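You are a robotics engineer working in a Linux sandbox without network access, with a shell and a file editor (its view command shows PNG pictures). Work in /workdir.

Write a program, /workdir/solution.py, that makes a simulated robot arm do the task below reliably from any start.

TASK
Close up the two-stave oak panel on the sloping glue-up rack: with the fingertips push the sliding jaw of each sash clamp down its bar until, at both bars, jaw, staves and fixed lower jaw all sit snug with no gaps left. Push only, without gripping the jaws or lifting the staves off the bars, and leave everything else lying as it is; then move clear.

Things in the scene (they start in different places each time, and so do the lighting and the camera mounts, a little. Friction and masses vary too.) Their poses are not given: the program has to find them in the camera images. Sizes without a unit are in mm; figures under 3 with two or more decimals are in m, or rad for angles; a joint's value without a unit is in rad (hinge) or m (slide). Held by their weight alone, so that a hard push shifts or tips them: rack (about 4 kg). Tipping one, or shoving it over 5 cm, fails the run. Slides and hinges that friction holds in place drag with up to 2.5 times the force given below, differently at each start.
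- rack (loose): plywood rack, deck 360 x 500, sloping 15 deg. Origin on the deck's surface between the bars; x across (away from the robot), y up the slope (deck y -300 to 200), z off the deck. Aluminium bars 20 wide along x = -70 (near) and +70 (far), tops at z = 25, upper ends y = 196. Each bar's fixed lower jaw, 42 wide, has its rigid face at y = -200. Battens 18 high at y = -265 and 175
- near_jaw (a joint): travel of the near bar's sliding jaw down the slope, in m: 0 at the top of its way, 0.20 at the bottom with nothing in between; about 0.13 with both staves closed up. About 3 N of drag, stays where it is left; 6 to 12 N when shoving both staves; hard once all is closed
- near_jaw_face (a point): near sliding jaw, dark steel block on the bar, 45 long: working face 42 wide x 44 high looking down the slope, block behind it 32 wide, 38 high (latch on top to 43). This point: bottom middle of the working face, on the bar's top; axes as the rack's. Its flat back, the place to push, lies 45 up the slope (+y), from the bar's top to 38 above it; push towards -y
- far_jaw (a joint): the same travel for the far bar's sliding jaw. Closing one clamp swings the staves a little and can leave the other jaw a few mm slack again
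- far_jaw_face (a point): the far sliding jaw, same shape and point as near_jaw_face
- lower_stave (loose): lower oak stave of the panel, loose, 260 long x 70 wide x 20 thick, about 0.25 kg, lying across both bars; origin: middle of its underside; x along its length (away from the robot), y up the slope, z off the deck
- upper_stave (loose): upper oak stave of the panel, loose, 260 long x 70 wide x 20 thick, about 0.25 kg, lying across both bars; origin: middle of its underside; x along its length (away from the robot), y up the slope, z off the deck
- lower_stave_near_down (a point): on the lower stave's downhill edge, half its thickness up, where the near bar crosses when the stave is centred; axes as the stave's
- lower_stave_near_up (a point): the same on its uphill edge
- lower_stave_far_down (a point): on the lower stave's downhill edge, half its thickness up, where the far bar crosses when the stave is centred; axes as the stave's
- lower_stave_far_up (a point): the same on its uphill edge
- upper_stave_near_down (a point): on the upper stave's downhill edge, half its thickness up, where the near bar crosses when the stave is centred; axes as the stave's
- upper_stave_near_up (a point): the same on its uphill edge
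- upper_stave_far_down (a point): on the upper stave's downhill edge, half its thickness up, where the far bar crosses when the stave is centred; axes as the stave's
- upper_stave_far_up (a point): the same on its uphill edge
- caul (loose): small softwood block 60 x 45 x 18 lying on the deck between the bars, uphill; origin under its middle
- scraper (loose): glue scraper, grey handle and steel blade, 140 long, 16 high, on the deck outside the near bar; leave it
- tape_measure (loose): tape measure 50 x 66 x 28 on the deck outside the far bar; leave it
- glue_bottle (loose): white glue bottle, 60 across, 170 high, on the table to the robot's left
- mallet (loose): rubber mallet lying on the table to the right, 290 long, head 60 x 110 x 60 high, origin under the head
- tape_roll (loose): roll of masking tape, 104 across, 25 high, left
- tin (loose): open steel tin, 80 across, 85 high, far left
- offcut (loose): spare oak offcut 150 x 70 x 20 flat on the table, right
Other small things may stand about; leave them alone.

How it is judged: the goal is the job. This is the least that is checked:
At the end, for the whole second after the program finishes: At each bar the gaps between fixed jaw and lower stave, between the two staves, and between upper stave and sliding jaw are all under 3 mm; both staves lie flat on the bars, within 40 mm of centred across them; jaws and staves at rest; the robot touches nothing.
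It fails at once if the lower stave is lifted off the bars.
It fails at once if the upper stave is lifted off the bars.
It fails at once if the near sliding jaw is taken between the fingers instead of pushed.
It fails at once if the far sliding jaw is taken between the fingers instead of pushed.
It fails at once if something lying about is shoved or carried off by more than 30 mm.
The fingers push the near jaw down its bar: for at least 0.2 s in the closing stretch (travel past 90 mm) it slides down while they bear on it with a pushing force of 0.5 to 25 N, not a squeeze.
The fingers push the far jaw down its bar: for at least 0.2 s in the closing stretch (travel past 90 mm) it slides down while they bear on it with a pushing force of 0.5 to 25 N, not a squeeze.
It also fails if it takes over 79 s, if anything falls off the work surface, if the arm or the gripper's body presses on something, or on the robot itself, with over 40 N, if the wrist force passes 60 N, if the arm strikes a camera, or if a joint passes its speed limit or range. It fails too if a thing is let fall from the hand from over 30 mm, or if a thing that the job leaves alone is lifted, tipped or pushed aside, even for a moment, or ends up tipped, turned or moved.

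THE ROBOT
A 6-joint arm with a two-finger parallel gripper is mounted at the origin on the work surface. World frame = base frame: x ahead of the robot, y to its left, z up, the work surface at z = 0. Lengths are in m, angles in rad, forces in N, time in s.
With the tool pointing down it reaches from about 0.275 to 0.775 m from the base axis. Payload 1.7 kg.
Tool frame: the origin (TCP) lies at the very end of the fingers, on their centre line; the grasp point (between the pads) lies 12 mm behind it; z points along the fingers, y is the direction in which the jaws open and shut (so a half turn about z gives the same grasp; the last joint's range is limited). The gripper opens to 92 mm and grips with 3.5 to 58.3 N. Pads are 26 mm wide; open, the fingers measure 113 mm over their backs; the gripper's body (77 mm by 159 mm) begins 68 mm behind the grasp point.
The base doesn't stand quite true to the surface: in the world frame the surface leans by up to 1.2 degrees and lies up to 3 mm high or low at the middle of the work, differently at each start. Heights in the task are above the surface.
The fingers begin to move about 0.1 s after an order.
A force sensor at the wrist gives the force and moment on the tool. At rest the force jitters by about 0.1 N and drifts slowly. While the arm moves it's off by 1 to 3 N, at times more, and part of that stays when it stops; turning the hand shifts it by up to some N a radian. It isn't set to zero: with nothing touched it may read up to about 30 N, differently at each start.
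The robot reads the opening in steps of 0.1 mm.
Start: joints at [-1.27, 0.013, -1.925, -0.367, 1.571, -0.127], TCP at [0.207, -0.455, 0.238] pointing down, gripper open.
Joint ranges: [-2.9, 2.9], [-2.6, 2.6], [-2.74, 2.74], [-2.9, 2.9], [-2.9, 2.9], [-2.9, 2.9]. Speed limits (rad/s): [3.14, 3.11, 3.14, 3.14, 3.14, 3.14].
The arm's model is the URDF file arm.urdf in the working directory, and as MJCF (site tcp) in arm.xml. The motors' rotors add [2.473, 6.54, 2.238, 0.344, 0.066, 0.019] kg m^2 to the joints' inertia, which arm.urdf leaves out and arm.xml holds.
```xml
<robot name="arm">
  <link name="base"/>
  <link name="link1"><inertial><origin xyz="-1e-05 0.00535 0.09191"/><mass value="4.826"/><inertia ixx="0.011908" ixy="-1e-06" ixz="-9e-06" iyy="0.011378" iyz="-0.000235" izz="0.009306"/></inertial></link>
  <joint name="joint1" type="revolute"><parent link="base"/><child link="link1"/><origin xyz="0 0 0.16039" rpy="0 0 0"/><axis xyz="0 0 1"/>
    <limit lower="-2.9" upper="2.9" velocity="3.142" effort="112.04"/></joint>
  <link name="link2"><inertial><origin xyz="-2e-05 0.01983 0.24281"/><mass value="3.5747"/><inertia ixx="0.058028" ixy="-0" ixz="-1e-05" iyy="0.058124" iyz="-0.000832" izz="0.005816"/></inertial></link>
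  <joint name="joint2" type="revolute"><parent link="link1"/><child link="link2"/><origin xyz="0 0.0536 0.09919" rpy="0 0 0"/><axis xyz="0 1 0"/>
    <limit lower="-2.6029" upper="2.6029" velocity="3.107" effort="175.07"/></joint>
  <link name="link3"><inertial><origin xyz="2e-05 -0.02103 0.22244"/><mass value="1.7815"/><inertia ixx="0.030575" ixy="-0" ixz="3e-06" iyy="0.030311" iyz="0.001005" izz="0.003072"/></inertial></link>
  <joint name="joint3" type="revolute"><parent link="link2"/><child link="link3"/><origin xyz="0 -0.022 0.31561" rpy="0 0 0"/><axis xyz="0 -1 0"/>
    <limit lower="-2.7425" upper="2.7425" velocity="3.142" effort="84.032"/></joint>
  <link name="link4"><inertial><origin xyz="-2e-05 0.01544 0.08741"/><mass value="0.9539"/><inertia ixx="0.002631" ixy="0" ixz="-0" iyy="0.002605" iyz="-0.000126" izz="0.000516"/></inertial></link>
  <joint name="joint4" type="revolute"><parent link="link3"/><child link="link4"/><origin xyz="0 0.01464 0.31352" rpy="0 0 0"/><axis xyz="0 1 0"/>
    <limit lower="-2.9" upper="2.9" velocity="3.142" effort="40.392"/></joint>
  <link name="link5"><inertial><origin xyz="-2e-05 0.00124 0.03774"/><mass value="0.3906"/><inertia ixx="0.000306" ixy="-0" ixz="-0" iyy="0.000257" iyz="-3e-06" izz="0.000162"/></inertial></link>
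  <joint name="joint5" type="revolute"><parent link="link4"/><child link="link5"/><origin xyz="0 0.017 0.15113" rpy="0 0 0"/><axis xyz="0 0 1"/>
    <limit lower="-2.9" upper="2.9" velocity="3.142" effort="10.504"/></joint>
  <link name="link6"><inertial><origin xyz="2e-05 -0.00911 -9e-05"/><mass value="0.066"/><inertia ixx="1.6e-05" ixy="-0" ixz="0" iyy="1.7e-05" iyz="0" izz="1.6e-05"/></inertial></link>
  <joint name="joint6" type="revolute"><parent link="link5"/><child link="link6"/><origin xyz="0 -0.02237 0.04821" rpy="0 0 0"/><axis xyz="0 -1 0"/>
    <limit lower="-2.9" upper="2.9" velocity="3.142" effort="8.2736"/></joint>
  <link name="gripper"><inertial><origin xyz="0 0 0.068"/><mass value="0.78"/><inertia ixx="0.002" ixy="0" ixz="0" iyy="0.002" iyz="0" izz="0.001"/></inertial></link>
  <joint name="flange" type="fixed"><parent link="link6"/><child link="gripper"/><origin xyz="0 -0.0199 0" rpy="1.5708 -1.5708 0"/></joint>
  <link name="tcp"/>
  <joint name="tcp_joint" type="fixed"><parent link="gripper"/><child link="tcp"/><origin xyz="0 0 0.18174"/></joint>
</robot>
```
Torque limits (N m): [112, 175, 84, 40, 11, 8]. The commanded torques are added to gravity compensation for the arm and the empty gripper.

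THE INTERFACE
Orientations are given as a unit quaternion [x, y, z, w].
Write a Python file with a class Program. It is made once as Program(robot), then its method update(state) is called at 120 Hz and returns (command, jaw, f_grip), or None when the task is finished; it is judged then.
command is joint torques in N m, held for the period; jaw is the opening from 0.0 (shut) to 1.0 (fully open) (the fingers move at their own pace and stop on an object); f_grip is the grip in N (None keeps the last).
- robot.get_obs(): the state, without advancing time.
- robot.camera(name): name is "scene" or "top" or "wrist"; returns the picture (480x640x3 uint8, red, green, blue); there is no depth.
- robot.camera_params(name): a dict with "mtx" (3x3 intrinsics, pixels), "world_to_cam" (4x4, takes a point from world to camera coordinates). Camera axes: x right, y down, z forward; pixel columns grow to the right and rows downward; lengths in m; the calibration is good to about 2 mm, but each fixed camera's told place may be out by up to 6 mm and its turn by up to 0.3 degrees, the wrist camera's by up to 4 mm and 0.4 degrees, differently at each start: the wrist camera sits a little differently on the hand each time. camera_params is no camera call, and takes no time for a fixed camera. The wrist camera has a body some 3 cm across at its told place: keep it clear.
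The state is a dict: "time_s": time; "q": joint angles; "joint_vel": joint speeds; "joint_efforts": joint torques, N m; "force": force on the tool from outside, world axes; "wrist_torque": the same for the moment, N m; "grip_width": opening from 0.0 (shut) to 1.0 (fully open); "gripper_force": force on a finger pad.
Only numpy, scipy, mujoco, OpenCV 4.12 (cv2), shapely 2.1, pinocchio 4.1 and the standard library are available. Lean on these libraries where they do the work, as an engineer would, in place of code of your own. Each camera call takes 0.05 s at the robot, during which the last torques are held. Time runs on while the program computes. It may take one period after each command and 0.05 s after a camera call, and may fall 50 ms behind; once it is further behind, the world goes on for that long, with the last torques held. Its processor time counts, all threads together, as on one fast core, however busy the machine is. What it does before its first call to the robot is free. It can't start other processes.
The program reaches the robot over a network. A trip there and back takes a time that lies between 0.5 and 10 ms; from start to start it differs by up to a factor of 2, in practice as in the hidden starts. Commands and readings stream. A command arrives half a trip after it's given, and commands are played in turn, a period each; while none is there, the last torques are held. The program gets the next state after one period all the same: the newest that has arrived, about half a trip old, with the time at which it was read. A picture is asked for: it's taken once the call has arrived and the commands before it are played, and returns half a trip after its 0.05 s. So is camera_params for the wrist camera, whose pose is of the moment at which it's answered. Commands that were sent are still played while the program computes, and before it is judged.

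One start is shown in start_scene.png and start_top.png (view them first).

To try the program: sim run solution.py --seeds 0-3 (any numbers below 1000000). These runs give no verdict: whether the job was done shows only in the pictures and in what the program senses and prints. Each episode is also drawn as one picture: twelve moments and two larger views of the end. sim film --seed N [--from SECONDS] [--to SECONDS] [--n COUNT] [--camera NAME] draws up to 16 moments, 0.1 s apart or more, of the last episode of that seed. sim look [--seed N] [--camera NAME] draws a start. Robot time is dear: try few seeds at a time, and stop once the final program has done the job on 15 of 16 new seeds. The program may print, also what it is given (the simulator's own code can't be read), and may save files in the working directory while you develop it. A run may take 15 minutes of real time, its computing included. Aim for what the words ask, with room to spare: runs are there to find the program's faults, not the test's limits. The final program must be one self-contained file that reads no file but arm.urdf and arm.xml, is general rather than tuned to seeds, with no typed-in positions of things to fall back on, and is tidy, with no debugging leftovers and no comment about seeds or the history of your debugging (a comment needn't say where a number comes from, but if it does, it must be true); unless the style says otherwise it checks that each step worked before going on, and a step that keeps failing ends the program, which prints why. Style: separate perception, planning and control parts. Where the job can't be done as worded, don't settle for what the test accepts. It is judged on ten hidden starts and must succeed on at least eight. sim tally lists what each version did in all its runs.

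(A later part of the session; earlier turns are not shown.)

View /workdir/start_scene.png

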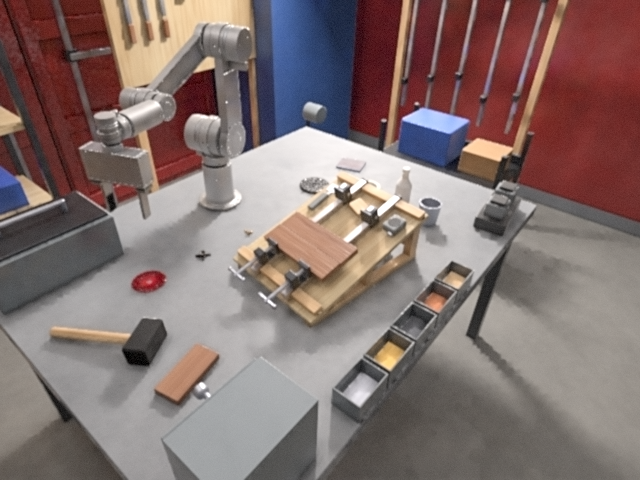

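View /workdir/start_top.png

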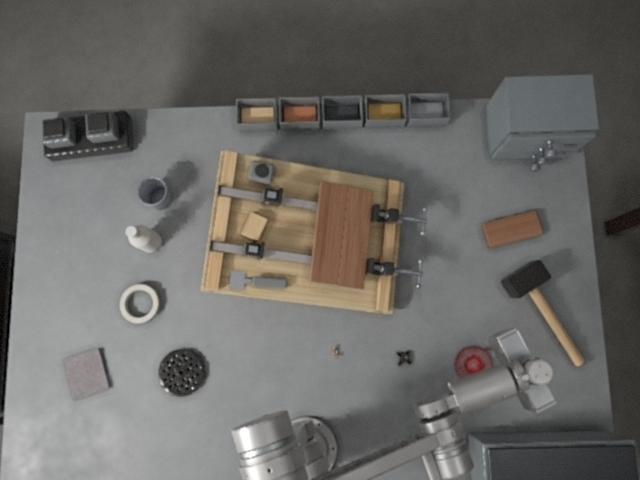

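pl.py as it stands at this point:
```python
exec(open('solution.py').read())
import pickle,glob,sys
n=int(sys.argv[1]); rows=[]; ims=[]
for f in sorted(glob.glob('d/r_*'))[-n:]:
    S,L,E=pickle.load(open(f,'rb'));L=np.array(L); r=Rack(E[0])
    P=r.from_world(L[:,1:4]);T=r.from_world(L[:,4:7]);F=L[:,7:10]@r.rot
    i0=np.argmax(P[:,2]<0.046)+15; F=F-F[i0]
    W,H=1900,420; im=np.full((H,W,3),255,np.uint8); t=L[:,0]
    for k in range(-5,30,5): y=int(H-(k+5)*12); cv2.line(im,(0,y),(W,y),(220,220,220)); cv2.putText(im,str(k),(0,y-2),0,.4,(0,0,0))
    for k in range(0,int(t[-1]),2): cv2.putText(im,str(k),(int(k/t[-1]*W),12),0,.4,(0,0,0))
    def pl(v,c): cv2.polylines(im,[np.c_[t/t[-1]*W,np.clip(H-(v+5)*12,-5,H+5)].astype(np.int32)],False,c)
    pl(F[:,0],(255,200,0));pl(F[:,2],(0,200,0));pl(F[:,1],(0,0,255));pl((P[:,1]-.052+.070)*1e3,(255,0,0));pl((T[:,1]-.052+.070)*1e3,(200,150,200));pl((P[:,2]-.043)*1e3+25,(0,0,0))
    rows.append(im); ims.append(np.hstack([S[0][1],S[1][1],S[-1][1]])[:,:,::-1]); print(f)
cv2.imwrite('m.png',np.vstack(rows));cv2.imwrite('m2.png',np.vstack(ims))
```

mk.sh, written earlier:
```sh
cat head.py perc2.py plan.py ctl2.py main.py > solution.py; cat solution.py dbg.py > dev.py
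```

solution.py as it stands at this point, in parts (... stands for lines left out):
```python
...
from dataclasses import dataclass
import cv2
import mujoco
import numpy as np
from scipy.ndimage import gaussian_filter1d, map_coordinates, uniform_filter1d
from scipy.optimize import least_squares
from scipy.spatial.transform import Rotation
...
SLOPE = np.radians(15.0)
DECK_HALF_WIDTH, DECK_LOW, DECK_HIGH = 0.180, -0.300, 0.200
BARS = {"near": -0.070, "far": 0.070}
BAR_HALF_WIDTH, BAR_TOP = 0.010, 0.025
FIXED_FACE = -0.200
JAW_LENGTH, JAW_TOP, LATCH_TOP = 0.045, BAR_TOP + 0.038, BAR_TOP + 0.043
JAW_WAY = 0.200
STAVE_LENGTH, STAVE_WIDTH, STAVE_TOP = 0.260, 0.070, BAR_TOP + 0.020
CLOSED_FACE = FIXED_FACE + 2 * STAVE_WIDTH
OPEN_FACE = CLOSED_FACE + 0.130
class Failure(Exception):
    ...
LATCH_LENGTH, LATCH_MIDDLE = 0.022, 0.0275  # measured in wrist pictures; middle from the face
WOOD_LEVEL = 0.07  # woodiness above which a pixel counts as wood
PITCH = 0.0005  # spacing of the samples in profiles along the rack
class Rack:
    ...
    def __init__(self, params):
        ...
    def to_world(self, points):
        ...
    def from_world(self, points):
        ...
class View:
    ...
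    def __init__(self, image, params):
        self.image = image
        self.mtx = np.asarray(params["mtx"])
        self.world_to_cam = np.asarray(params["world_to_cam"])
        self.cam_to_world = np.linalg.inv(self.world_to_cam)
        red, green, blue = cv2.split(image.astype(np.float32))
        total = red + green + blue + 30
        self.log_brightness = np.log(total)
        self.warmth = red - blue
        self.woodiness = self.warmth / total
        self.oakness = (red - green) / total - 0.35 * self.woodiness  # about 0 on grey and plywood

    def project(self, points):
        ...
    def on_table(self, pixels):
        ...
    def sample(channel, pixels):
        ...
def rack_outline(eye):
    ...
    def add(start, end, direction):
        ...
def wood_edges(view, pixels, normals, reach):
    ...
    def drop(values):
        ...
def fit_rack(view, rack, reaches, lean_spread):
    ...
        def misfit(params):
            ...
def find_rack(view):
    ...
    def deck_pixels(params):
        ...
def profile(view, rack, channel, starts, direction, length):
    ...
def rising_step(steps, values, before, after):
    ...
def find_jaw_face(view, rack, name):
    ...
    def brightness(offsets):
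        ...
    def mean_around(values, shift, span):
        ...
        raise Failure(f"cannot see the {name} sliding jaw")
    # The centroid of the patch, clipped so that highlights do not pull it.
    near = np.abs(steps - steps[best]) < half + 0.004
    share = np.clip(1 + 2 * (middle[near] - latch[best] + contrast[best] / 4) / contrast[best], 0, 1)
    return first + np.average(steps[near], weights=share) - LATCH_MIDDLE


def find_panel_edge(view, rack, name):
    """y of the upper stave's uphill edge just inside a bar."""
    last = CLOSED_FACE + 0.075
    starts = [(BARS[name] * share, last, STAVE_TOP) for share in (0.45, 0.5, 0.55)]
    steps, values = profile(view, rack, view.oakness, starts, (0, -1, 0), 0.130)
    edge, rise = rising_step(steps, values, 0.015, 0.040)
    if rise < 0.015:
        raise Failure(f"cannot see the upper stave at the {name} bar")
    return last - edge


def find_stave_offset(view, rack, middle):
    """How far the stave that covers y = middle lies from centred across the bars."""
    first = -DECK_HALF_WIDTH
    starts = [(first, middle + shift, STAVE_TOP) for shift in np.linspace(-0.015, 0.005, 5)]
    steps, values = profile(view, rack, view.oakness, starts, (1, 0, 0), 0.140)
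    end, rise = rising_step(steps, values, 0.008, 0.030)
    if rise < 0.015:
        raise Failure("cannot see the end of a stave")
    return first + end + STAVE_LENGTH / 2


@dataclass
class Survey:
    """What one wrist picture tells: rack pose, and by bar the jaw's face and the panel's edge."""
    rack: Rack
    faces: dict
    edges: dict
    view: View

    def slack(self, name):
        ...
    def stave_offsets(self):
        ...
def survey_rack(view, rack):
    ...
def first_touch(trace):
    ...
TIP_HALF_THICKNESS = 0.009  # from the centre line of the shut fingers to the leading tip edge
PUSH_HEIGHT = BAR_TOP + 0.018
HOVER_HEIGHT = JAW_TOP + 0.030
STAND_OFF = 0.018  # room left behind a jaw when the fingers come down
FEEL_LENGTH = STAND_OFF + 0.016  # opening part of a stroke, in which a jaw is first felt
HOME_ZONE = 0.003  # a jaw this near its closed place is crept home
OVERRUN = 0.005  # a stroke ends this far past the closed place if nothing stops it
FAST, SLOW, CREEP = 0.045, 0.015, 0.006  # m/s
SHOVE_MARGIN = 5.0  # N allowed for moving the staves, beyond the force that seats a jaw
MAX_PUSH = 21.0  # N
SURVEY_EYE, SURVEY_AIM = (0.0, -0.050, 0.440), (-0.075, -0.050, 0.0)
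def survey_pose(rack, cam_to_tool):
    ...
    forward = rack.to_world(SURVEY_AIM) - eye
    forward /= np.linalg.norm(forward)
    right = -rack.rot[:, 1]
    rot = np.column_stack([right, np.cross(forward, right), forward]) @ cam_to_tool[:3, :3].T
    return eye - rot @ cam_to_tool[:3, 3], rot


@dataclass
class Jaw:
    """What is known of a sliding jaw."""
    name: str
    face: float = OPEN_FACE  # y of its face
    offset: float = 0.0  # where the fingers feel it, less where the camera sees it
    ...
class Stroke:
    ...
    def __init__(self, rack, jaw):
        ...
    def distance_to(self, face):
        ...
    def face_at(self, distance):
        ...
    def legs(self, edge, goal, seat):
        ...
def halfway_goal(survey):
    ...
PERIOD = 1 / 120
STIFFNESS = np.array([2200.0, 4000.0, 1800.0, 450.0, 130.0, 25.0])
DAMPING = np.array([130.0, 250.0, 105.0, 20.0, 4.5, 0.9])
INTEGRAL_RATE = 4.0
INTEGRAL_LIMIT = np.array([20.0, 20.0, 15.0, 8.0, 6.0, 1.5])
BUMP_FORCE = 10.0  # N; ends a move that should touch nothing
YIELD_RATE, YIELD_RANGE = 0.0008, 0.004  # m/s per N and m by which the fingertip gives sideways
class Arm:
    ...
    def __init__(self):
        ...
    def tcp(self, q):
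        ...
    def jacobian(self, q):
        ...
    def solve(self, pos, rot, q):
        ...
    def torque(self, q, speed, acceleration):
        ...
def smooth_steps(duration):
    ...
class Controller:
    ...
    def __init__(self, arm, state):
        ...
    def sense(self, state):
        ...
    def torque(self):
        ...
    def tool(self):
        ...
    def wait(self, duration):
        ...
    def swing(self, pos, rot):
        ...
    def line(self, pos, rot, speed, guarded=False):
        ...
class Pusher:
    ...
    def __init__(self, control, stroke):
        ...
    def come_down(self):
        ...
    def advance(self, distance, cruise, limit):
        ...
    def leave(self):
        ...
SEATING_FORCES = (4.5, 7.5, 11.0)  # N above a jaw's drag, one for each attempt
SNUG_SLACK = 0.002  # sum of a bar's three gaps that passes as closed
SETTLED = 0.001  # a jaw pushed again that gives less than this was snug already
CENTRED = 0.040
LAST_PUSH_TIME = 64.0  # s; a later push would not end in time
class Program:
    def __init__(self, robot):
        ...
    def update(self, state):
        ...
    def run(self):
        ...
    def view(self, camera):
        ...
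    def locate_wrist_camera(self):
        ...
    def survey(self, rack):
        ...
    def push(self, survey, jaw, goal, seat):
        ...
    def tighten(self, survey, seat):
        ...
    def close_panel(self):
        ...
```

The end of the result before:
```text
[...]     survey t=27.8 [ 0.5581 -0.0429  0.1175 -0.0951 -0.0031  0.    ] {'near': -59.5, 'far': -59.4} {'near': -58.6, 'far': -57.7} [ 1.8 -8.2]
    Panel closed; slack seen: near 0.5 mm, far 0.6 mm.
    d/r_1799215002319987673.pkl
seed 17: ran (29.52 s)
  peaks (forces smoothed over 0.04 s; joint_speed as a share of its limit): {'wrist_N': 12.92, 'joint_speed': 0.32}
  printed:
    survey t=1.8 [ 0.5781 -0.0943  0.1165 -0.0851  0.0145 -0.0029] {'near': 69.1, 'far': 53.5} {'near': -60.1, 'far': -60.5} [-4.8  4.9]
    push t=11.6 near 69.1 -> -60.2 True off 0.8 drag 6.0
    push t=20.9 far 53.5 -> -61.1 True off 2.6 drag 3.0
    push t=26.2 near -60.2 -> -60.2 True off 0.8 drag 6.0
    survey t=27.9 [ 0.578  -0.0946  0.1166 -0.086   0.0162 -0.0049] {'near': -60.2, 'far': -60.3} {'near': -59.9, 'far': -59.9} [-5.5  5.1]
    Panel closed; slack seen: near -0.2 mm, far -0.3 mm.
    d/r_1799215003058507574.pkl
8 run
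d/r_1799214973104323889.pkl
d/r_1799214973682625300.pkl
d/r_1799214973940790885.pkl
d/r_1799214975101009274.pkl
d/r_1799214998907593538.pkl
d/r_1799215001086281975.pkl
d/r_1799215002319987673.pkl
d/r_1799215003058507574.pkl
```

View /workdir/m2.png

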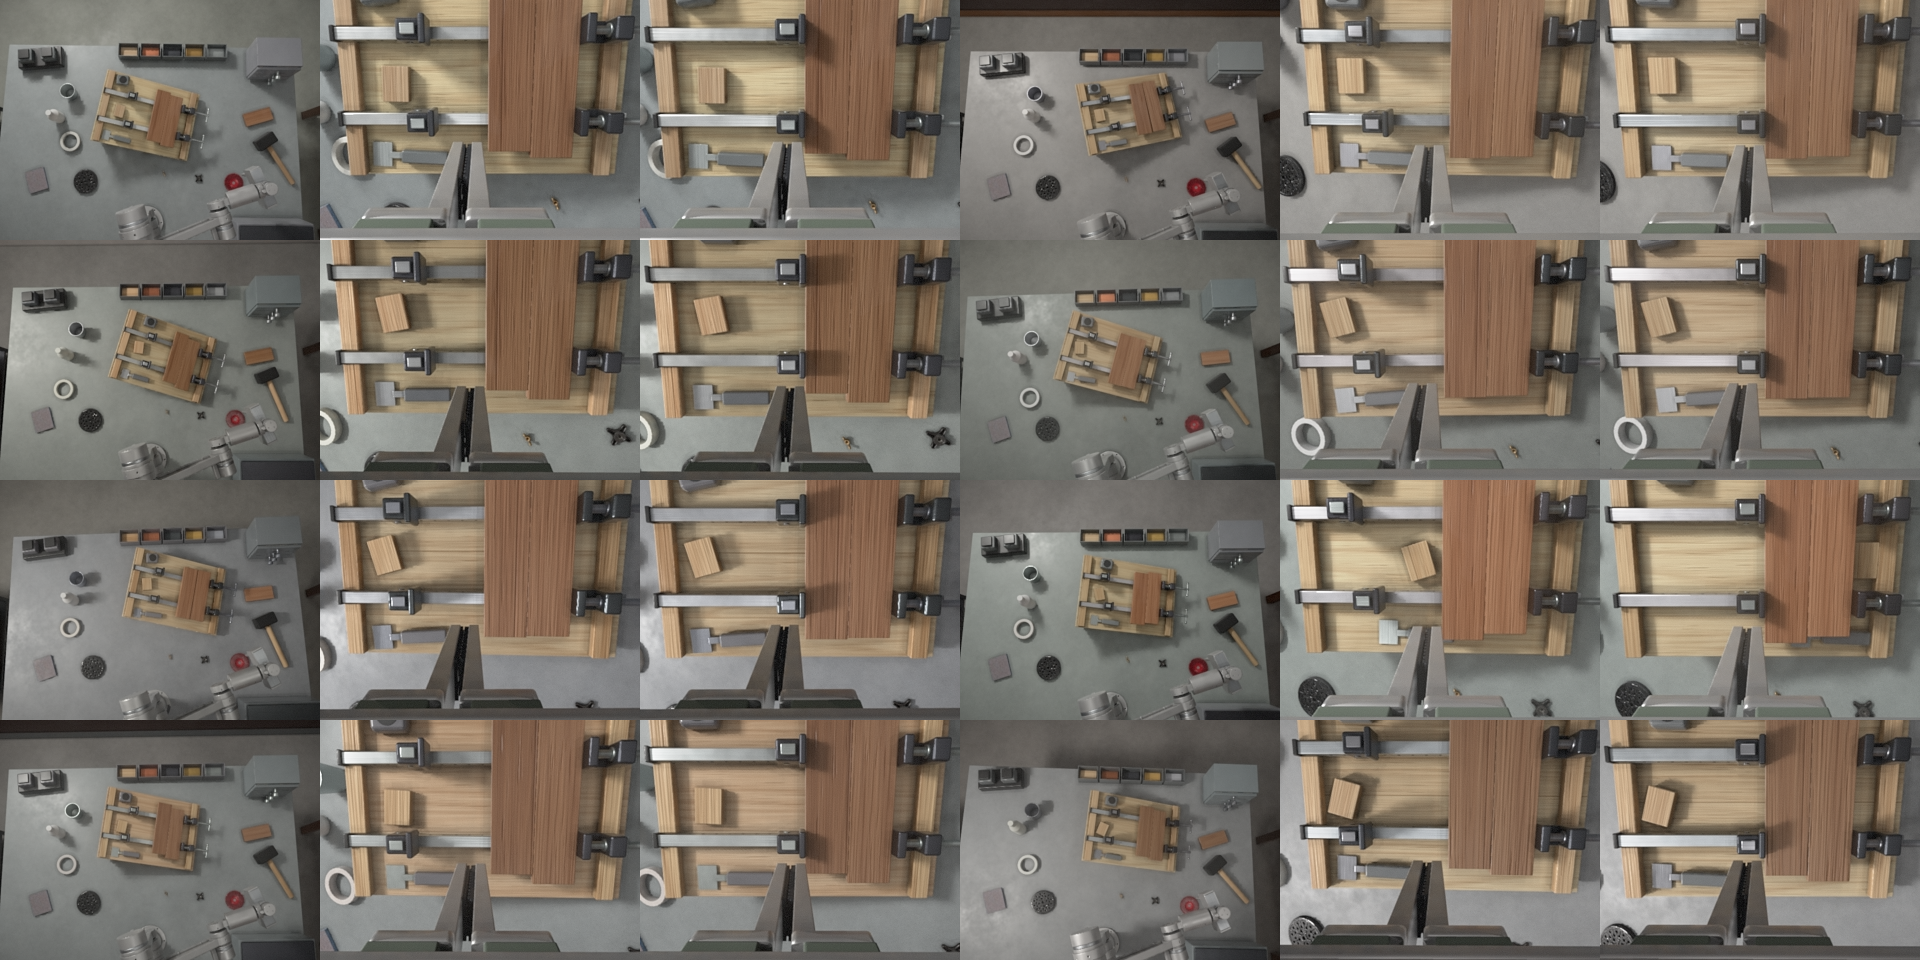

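```bash
cd /workdir; python3 - <<'E'
s=open('perc2.py').read()
a=s.index("def find_panel_edge"); b=s.index("@dataclass")
s=s[:a]+'''def find_panel_edge(view, rack, name):
    """y of the upper stave's uphill edge where it crosses a bar."""
    last = CLOSED_FACE + 0.075
    starts = [(BARS[name] + offset, last, STAVE_TOP) for offset in (-0.004, 0, 0.004)]
    steps, values = profile(view, rack, view.woodiness, starts, (0, -1, 0), 0.130)
    edge, rise = rising_step(steps, values, 0.015, 0.040)
    if rise < 0.04:
        raise Failure(f"cannot see the upper stave at the {name} bar")
    return last - edge


def find_stave_offset(view, rack, middle):
    """How far the stave that covers y = middle lies from centred across the bars."""
    bare = [(x, 0.0, 0.0) for x in np.linspace(-0.04, 0.04, 5)]
    plywood = np.median(profile(view, rack, view.oakness, bare, (0, 1, 0), 0.150)[1])
    first = -DECK_HALF_WIDTH
    starts = [(first, middle + shift, STAVE_TOP) for shift in np.linspace(-0.015, 0.005, 5)]
    steps, values = profile(view, rack, view.oakness, starts, (1, 0, 0), 0.140)
    end, rise = rising_step(steps, np.maximum(values, plywood), 0.008, 0.030)
    if rise < 0.005:
        raise Failure("cannot see whether the staves are centred")
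    return first + end + STAVE_LENGTH / 2


'''+s[b:]
s=s.replace("  # about 0 on grey and plywood","")
open('perc2.py','w').write(s)
E
sh mk.sh; cat > z4.py <<'E'
exec(open('solution.py').read())
import pickle,glob,sys
np.set_printoptions(precision=1,suppress=True,linewidth=170)
def go(g):
    try:
        while True: next(g)
    except StopIteration as e: return e.value
for f in sorted(glob.glob('d/r_*'))[2:]:
    S,L,E=pickle.load(open(f,'rb')); o=[]
    for k in range(2):
        v=View(*S[k+1][1:]); sv=go(survey_rack(v,Rack(E[k]))); o+=[*sv.faces.values(),*sv.edges.values(),*sv.stave_offsets()]
    print(np.array(o)*1e3)
E
python3 z4.py
for s in $(seq 20 59); do cp $(sim look --seed $s --camera top | cut -d' ' -f2) d/l_$s.png; done
python3 -c "
import cv2,numpy as np
I=[cv2.putText(cv2.imread(f'd/l_{s}.png')[120:340,190:430].copy(),str(s),(2,20),0,.7,(0,255,255),2) for s in range(20,60)]
cv2.imwrite('m.png',np.vstack([np.hstack(I[i:i+8]) for i in range(0,40,8)]))"
```

View /workdir/m.png

```text
[ 49.2  32.6 -59.  -59.1  -7.5   4.8 -59.1 -59.1 -58.9 -58.3  -7.5   4.7]
[ 52.5  61.3 -60.  -59.9   2.4   7.2 -59.6 -59.9 -59.1 -59.6   2.4   7.3]
[ 28.2  24.5 -60.1 -59.7   9.5   3.9 -59.6 -59.7 -58.7 -58.6   9.6   4.1]
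[ 28.8  44.1 -60.3 -60.2  -9.6  -8.2 -60.9 -60.5 -60.3 -59.9  -9.3  -8.3]
[ 24.   33.5 -59.5 -59.5  -3.    8.1 -60.4 -60.  -59.6 -59.8  -2.6   8.5]
[ 24.3  34.7 -59.9 -60.2  -6.8   8.8 -60.3 -60.2 -60.1 -60.   -6.7   8.7]
[ 47.5  47.1 -60.5 -60.3   1.   -1.3 -59.  -59.2 -58.4 -58.7   1.3  -1. ]
[ 62.8  39.7 -60.5 -60.6  -7.5   7.9 -60.7 -60.4 -59.5 -60.3  -7.4   8.1]
[ 36.1  55.2 -59.9 -60.    2.9  -0.8 -60.  -59.9 -58.4 -58.8   3.2  -0.5]
[ 37.7  52.2 -60.3 -60.6   1.2  -1.6 -60.8 -60.5 -59.8 -60.1   1.1  -1.5]
[ 37.   69.3 -59.5 -59.5   2.4  -8.4 -59.5 -59.4 -58.4 -58.    1.8  -8.2]
[ 69.1  53.5 -60.9 -60.   -4.6   5.2 -60.2 -60.3 -59.4 -58.7  -5.1   5.3]
```

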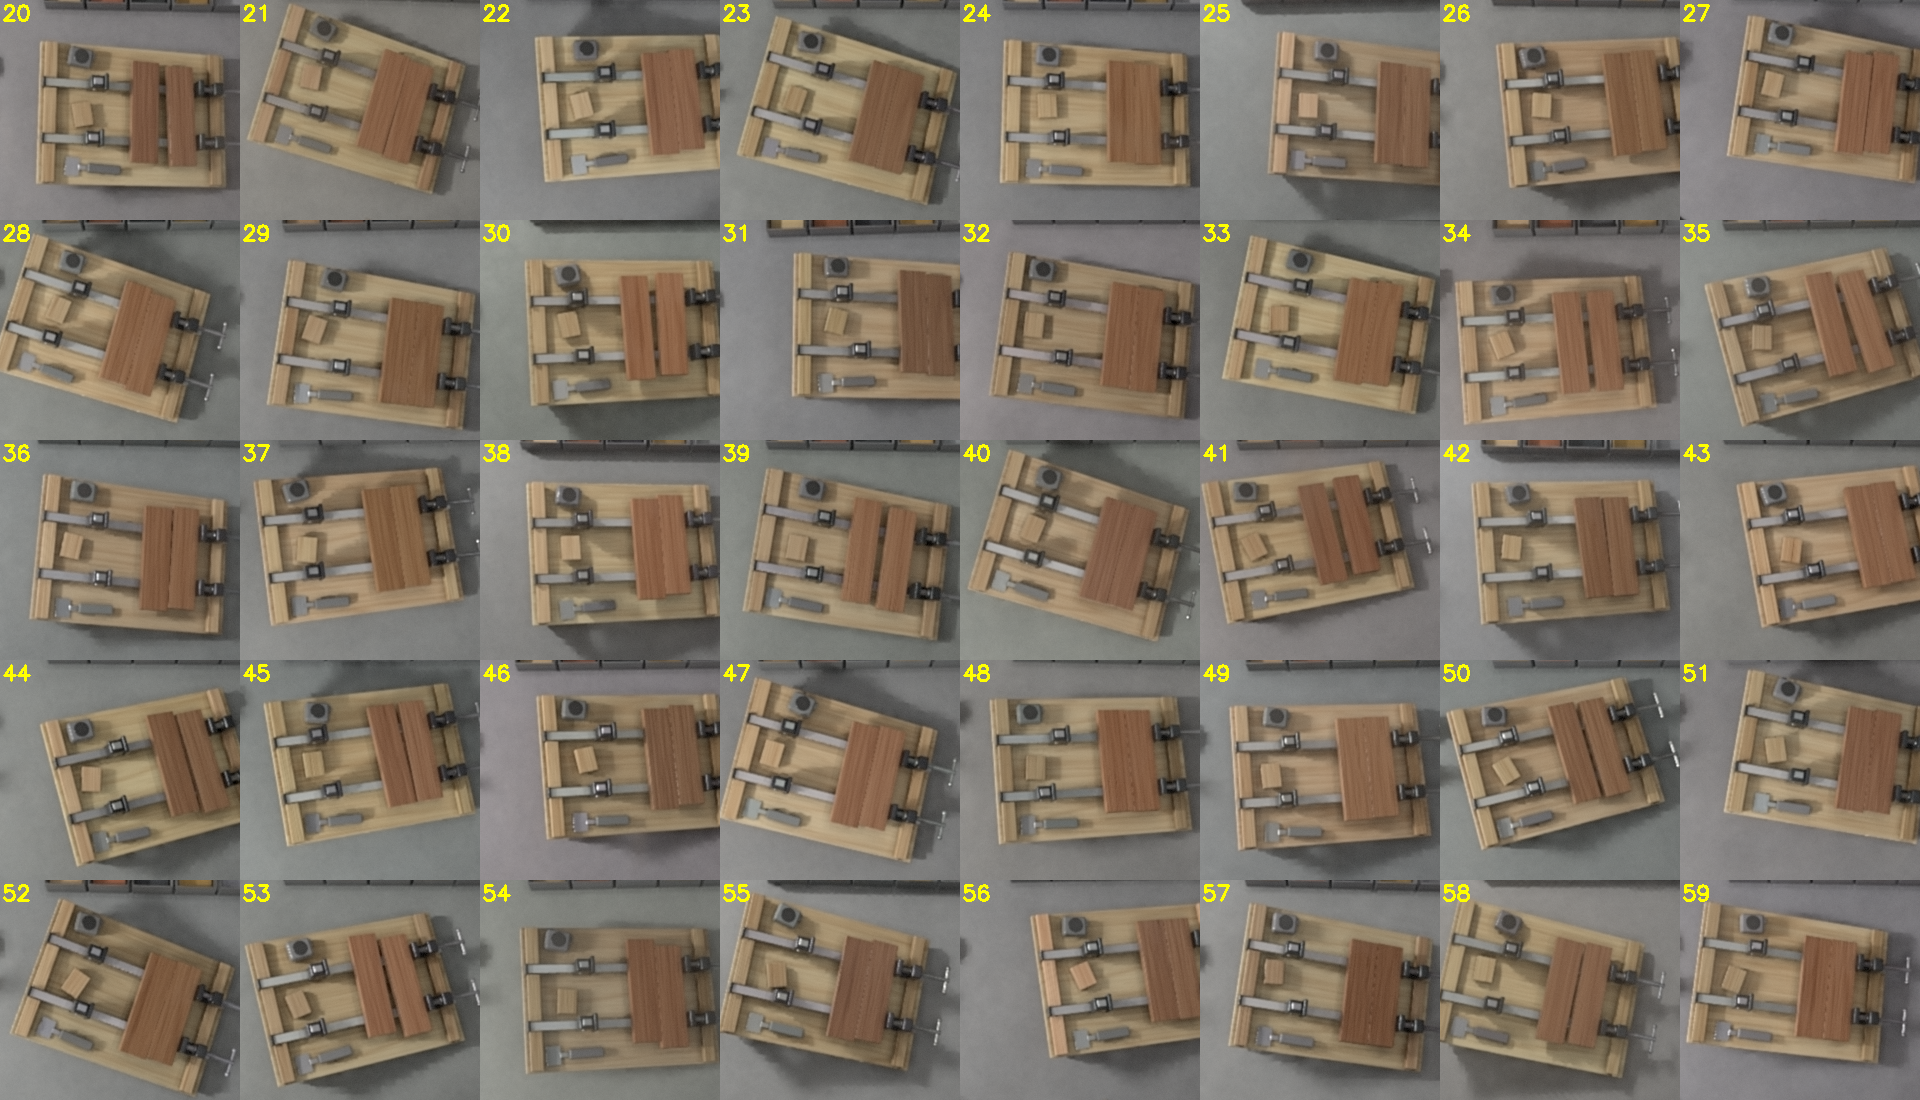

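```bash
cd /workdir; for s in 20 35 39 41; do sim run dev.py --seeds $s | grep -v drawn; done; python3 pl.py 4
```

View /workdir/m.png

View /workdir/m2.png

```text
seed 20: ran (29.0 s)
  peaks (forces smoothed over 0.04 s; joint_speed as a share of its limit): {'wrist_N': 12.43, 'joint_speed': 0.35}
  printed:
    survey t=1.8 [ 0.5425 -0.0359  0.1148  0.0149 -0.0087 -0.0076] {'near': 49.0, 'far': 39.1} {'near': -50.9, 'far': -53.9} [-0.5  4.4]
    push t=11.4 near 49.0 -> -59.4 True off 0.2 drag 5.1
    push t=20.4 far 39.1 -> -59.3 True off 0.1 drag 3.8
    push t=25.7 near -59.4 -> -59.5 True off 0.2 drag 5.1
    survey t=27.4 [ 0.5425 -0.0359  0.1149  0.0147 -0.0085 -0.0087] {'near': -60.2, 'far': -59.9} {'near': -59.0, 'far': -59.5} [-0.4  4.8]
    Panel closed; slack seen: near -0.2 mm, far 0.1 mm.
    d/r_1799215134891247219.pkl
1 run
seed 35: ran (28.89 s)
  peaks (forces smoothed over 0.04 s; joint_speed as a share of its limit): {'wrist_N': 11.42, 'joint_speed': 0.36}
  printed:
    survey t=1.9 [ 5.460e-01 -3.890e-02  1.112e-01  2.692e-01  1.720e-02  1.000e-04] {'near': 42.1, 'far': 65.0} {'near': -59.2, 'far': -59.1} [-8.   6.3]
    push t=11.0 near 42.1 -> -59.8 True off 1.0 drag 4.9
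    push t=20.3 far 65.0 -> -59.1 True off 0.2 drag 6.2
    push t=25.5 near -59.8 -> -59.8 True off 1.0 drag 4.9
    survey t=27.3 [ 0.546  -0.0392  0.1115  0.2687  0.0183 -0.0022] {'near': -59.7, 'far': -59.3} {'near': -58.7, 'far': -58.7} [-7.7  6.8]
    Panel closed; slack seen: near 0.3 mm, far 0.7 mm.
    d/r_1799215160048082176.pkl
1 run
seed 39: ran (28.16 s)
  peaks (forces smoothed over 0.04 s; joint_speed as a share of its limit): {'wrist_N': 13.32, 'joint_speed': 0.35}
  printed:
    survey t=1.8 [ 0.5563 -0.0264  0.115  -0.1148  0.0208 -0.0104] {'near': 33.2, 'far': 23.5} {'near': -56.8, 'far': -59.0} [2.1 8.8]
    push t=10.9 near 33.2 -> -60.1 True off 2.4 drag 5.6
    push t=19.5 far 23.5 -> -60.6 True off 2.8 drag 5.1
    push t=24.9 near -60.1 -> -60.1 True off 2.4 drag 5.6
    survey t=26.6 [ 0.5562 -0.0267  0.1151 -0.1154  0.0222 -0.0113] {'near': -59.8, 'far': -59.9} {'near': -59.0, 'far': -59.0} [2.2 8.9]
    Panel closed; slack seen: near 0.2 mm, far 0.1 mm.
    d/r_1799215186630611317.pkl
1 run
seed 41: ran (28.23 s)
  peaks (forces smoothed over 0.04 s; joint_speed as a share of its limit): {'wrist_N': 9.67, 'joint_speed': 0.35}
  printed:
    survey t=2.0 [ 0.5823  0.0184  0.1162  0.195  -0.02    0.0011] {'near': 26.4, 'far': 42.2} {'near': -60.2, 'far': -60.2} [ 7.6 -2.1]
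    push t=10.8 near 26.4 -> -60.5 True off 2.2 drag 3.3
    push t=19.7 far 42.2 -> -60.1 True off 2.0 drag 4.8
    push t=24.9 near -60.5 -> -60.5 True off 2.2 drag 3.3
    survey t=26.6 [ 0.5824  0.0187  0.1163  0.1953 -0.0208  0.0014] {'near': -60.7, 'far': -60.4} {'near': -59.4, 'far': -60.2} [ 7.5 -2.2]
    Panel closed; slack seen: near -0.7 mm, far -0.4 mm.
    d/r_1799215211645580212.pkl
1 run
d/r_1799215134891247219.pkl
d/r_1799215160048082176.pkl
d/r_1799215186630611317.pkl
d/r_1799215211645580212.pkl
```

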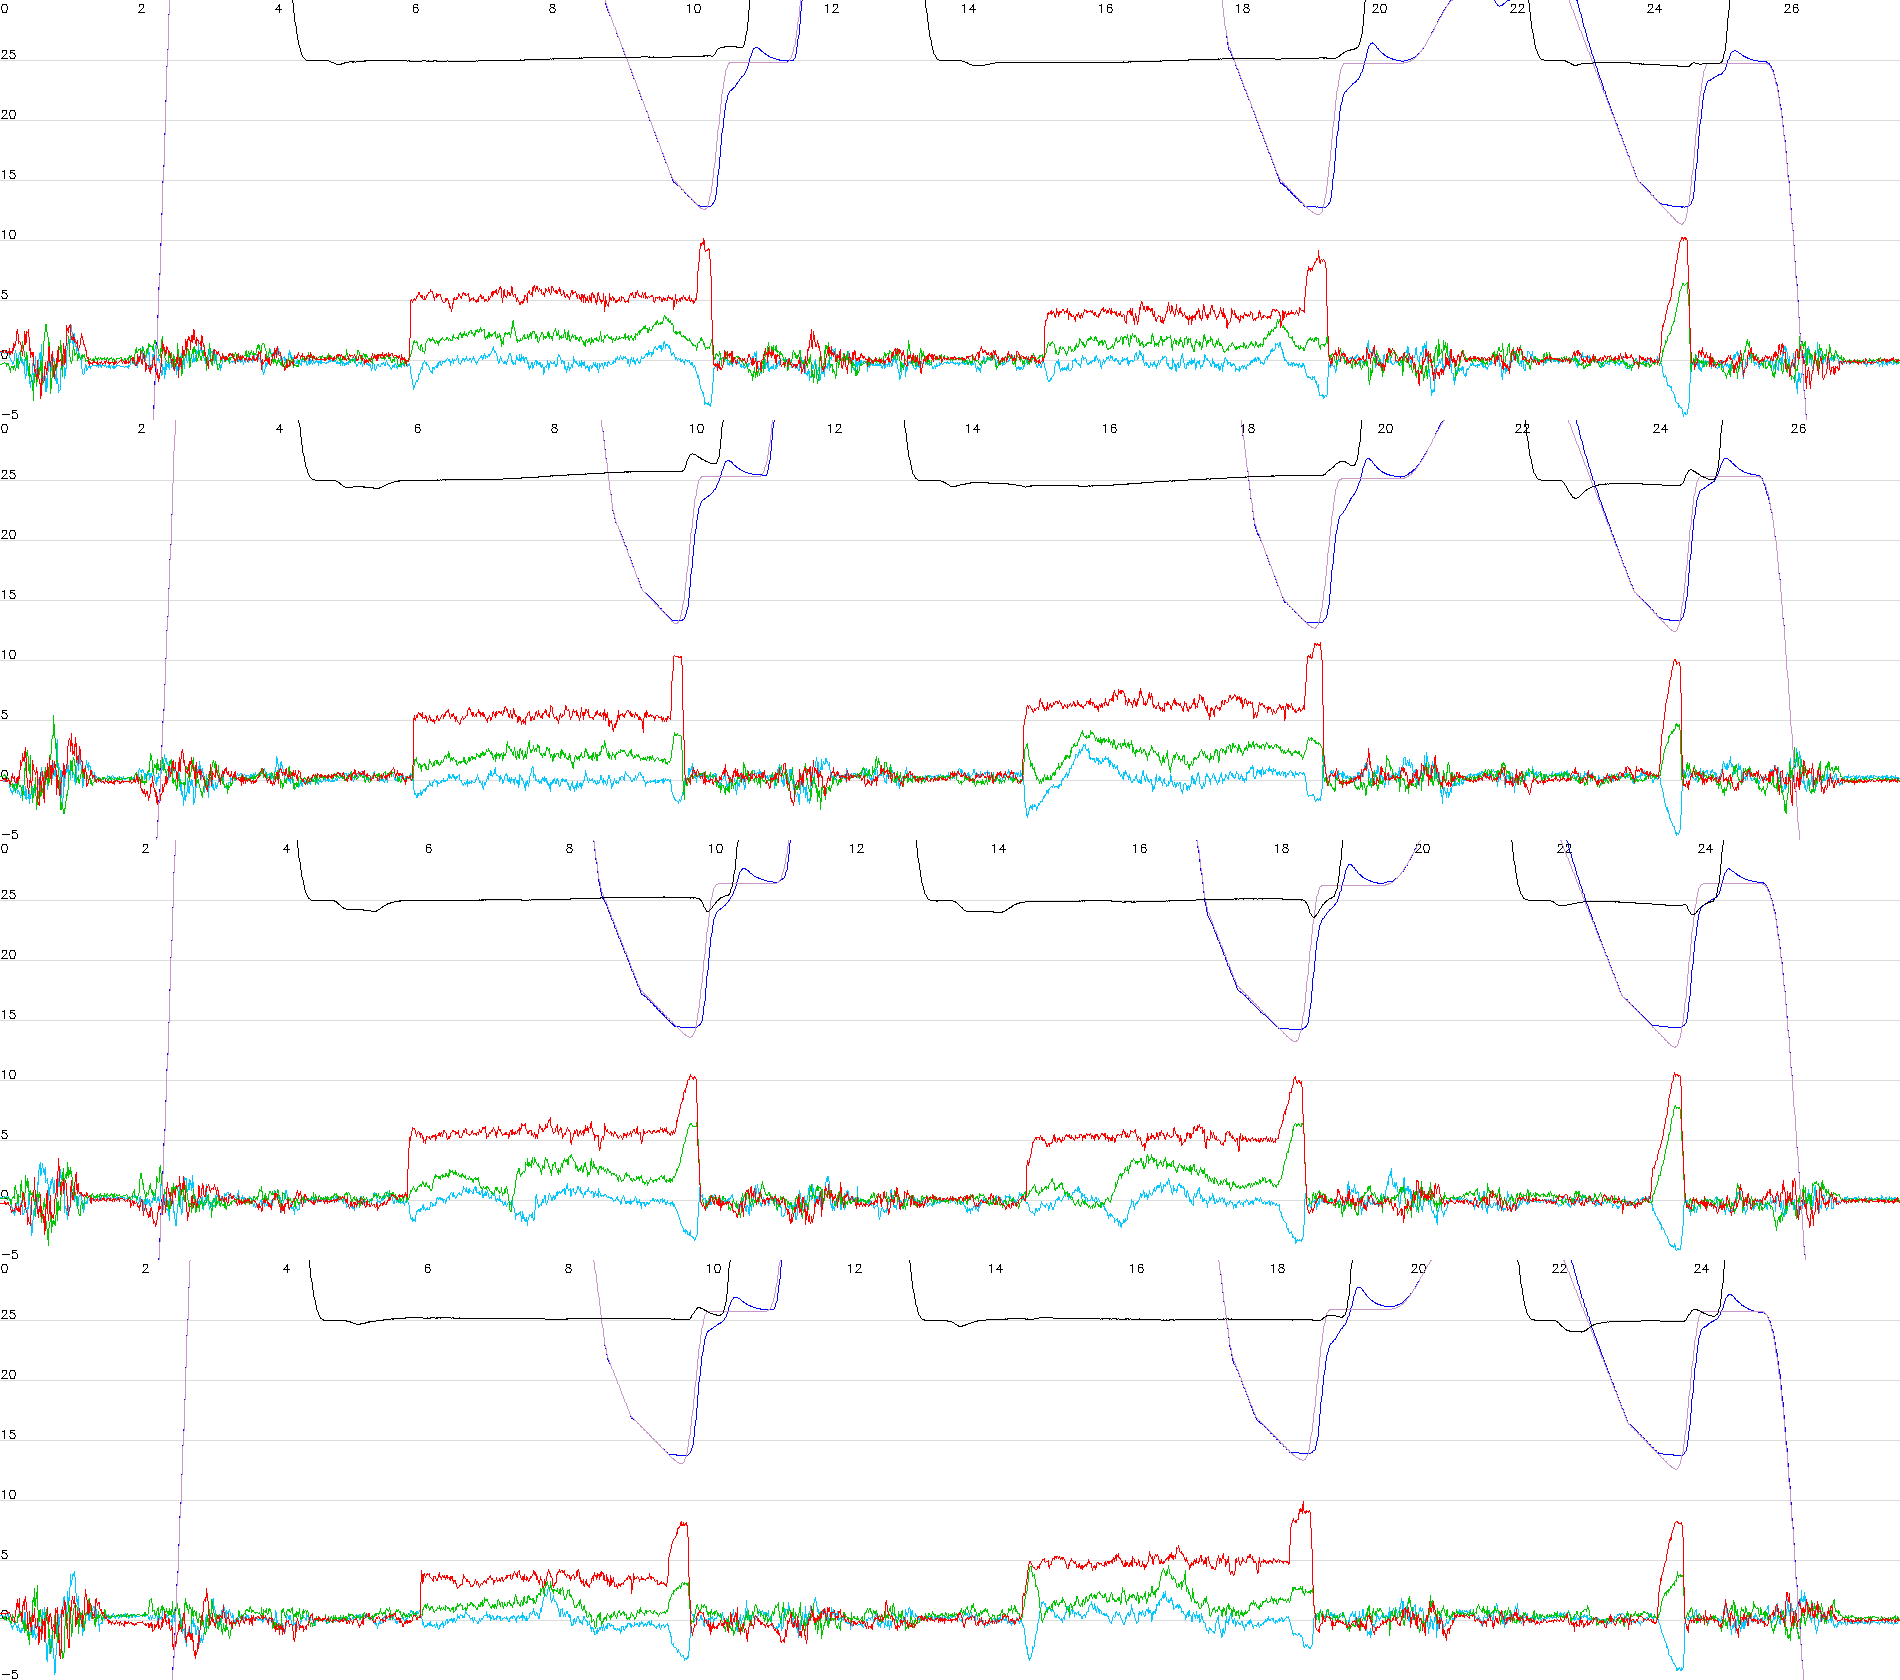

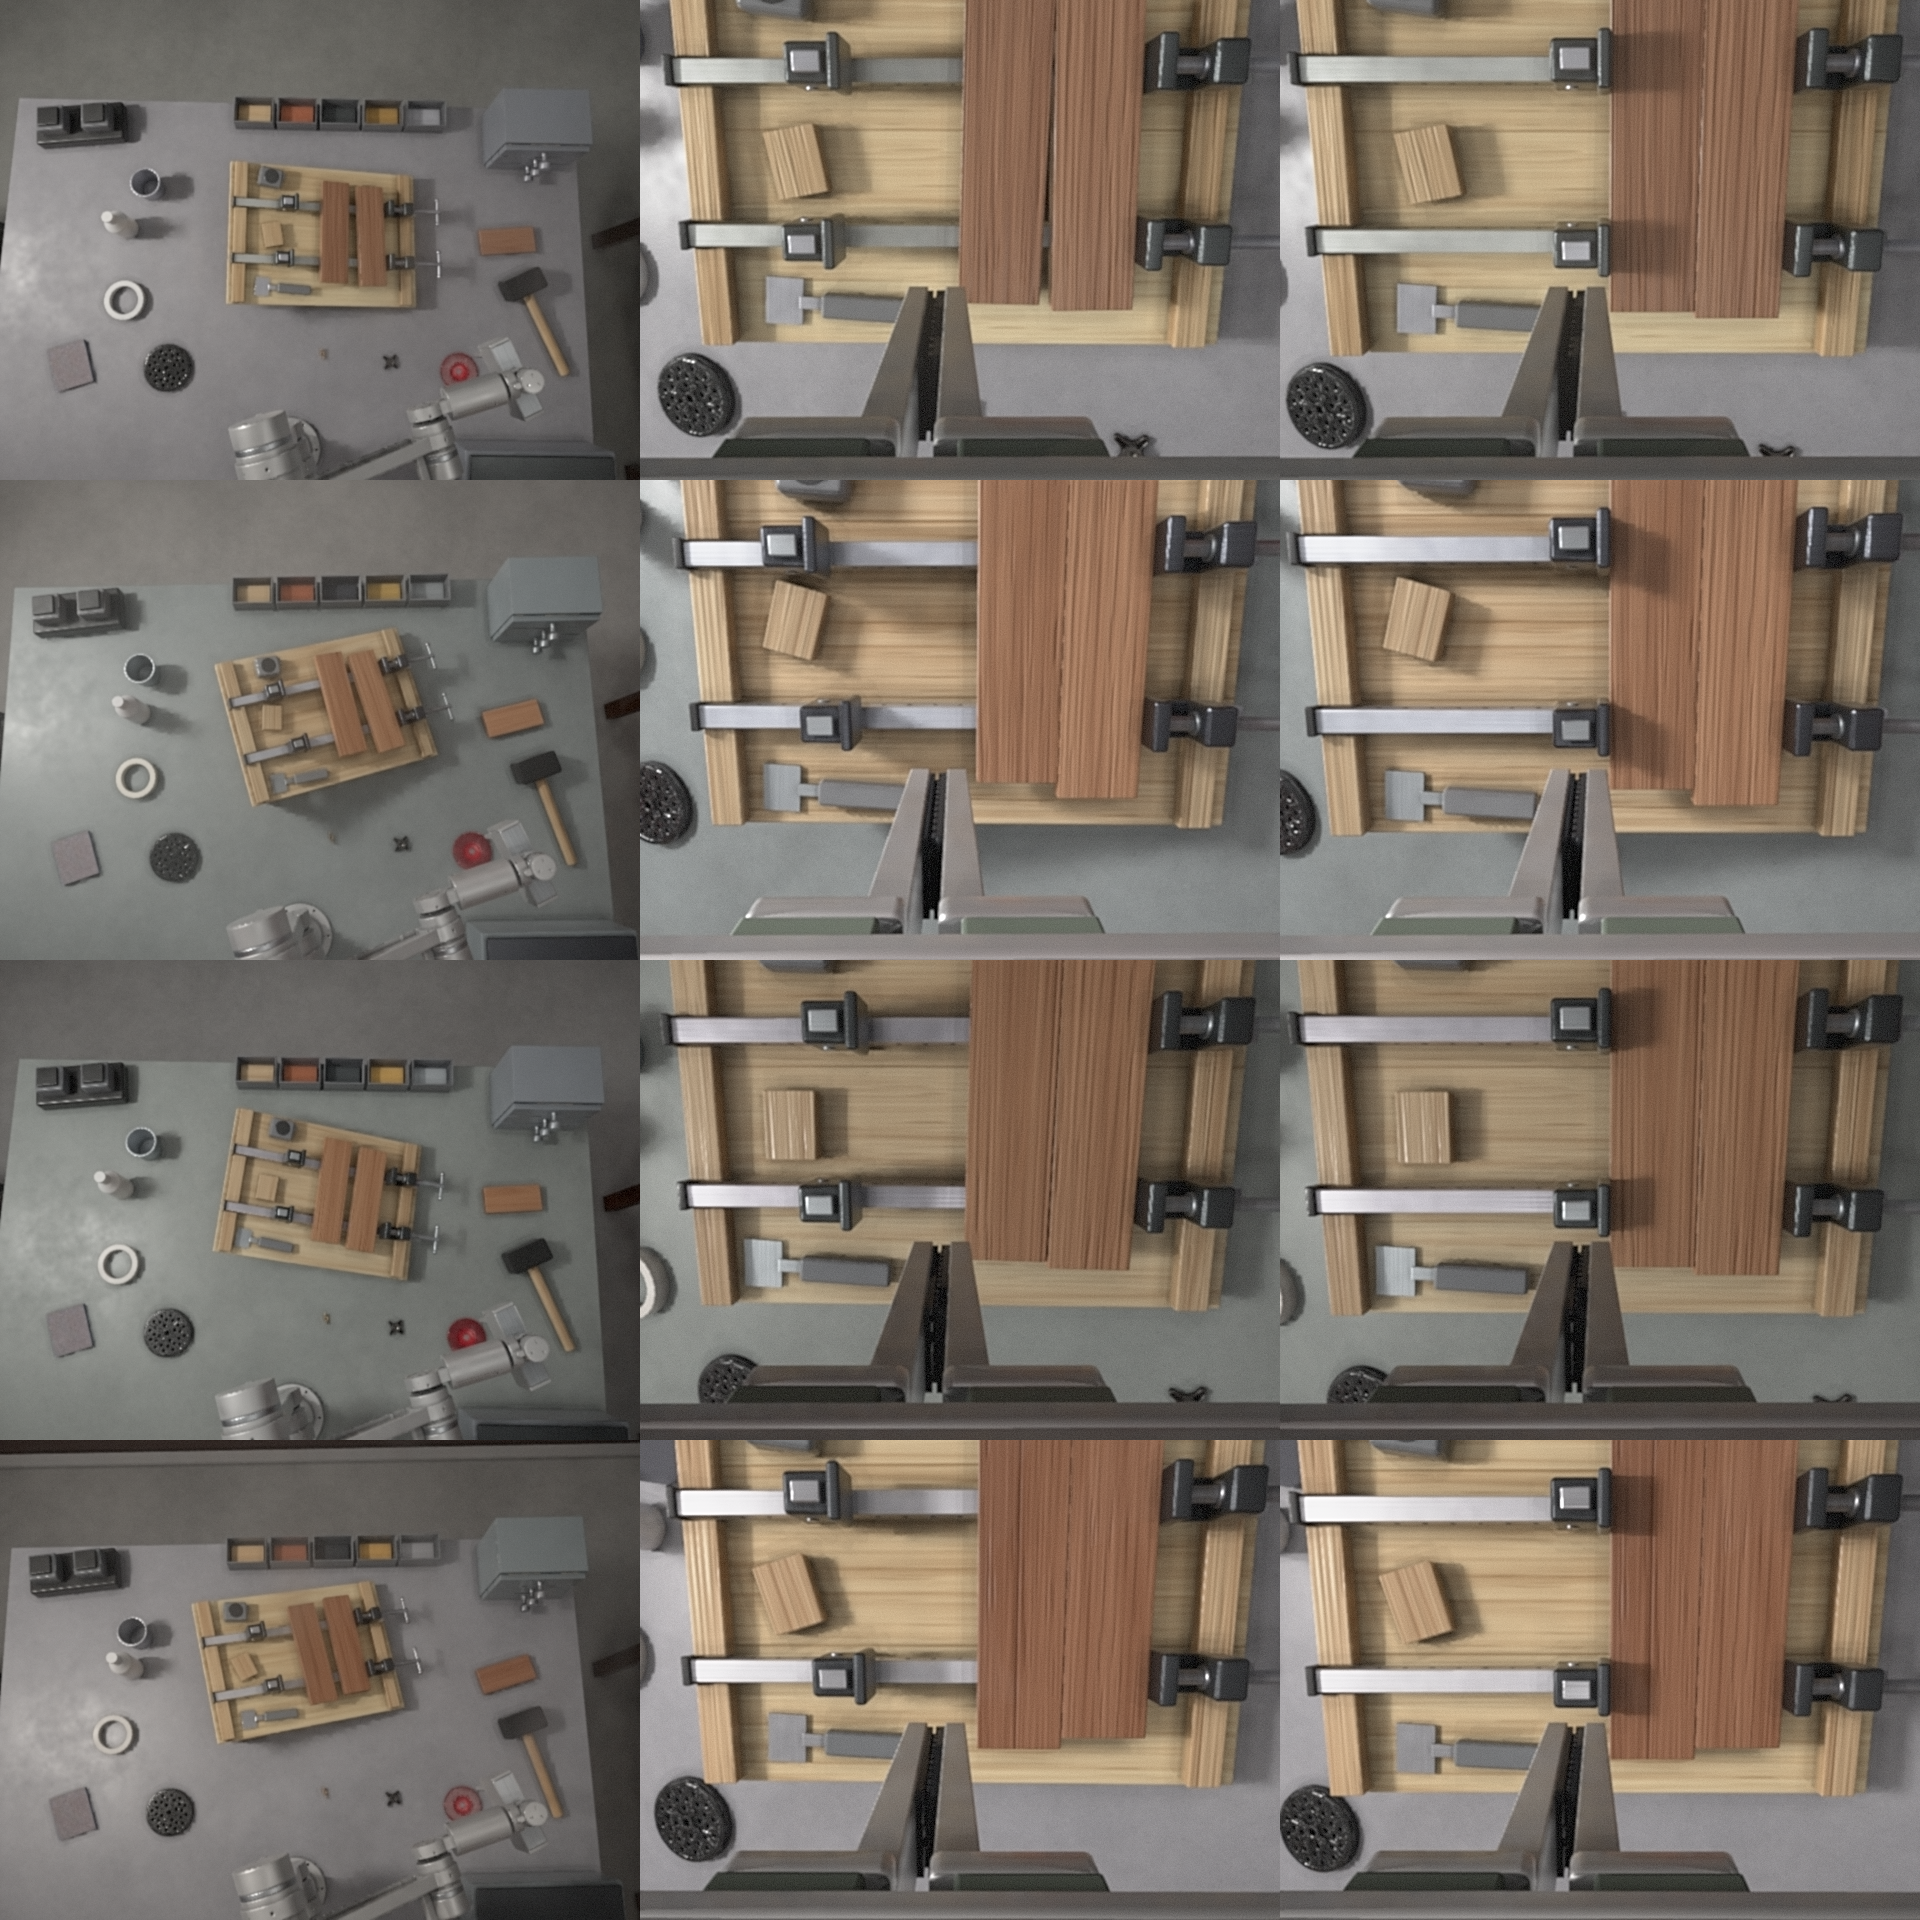

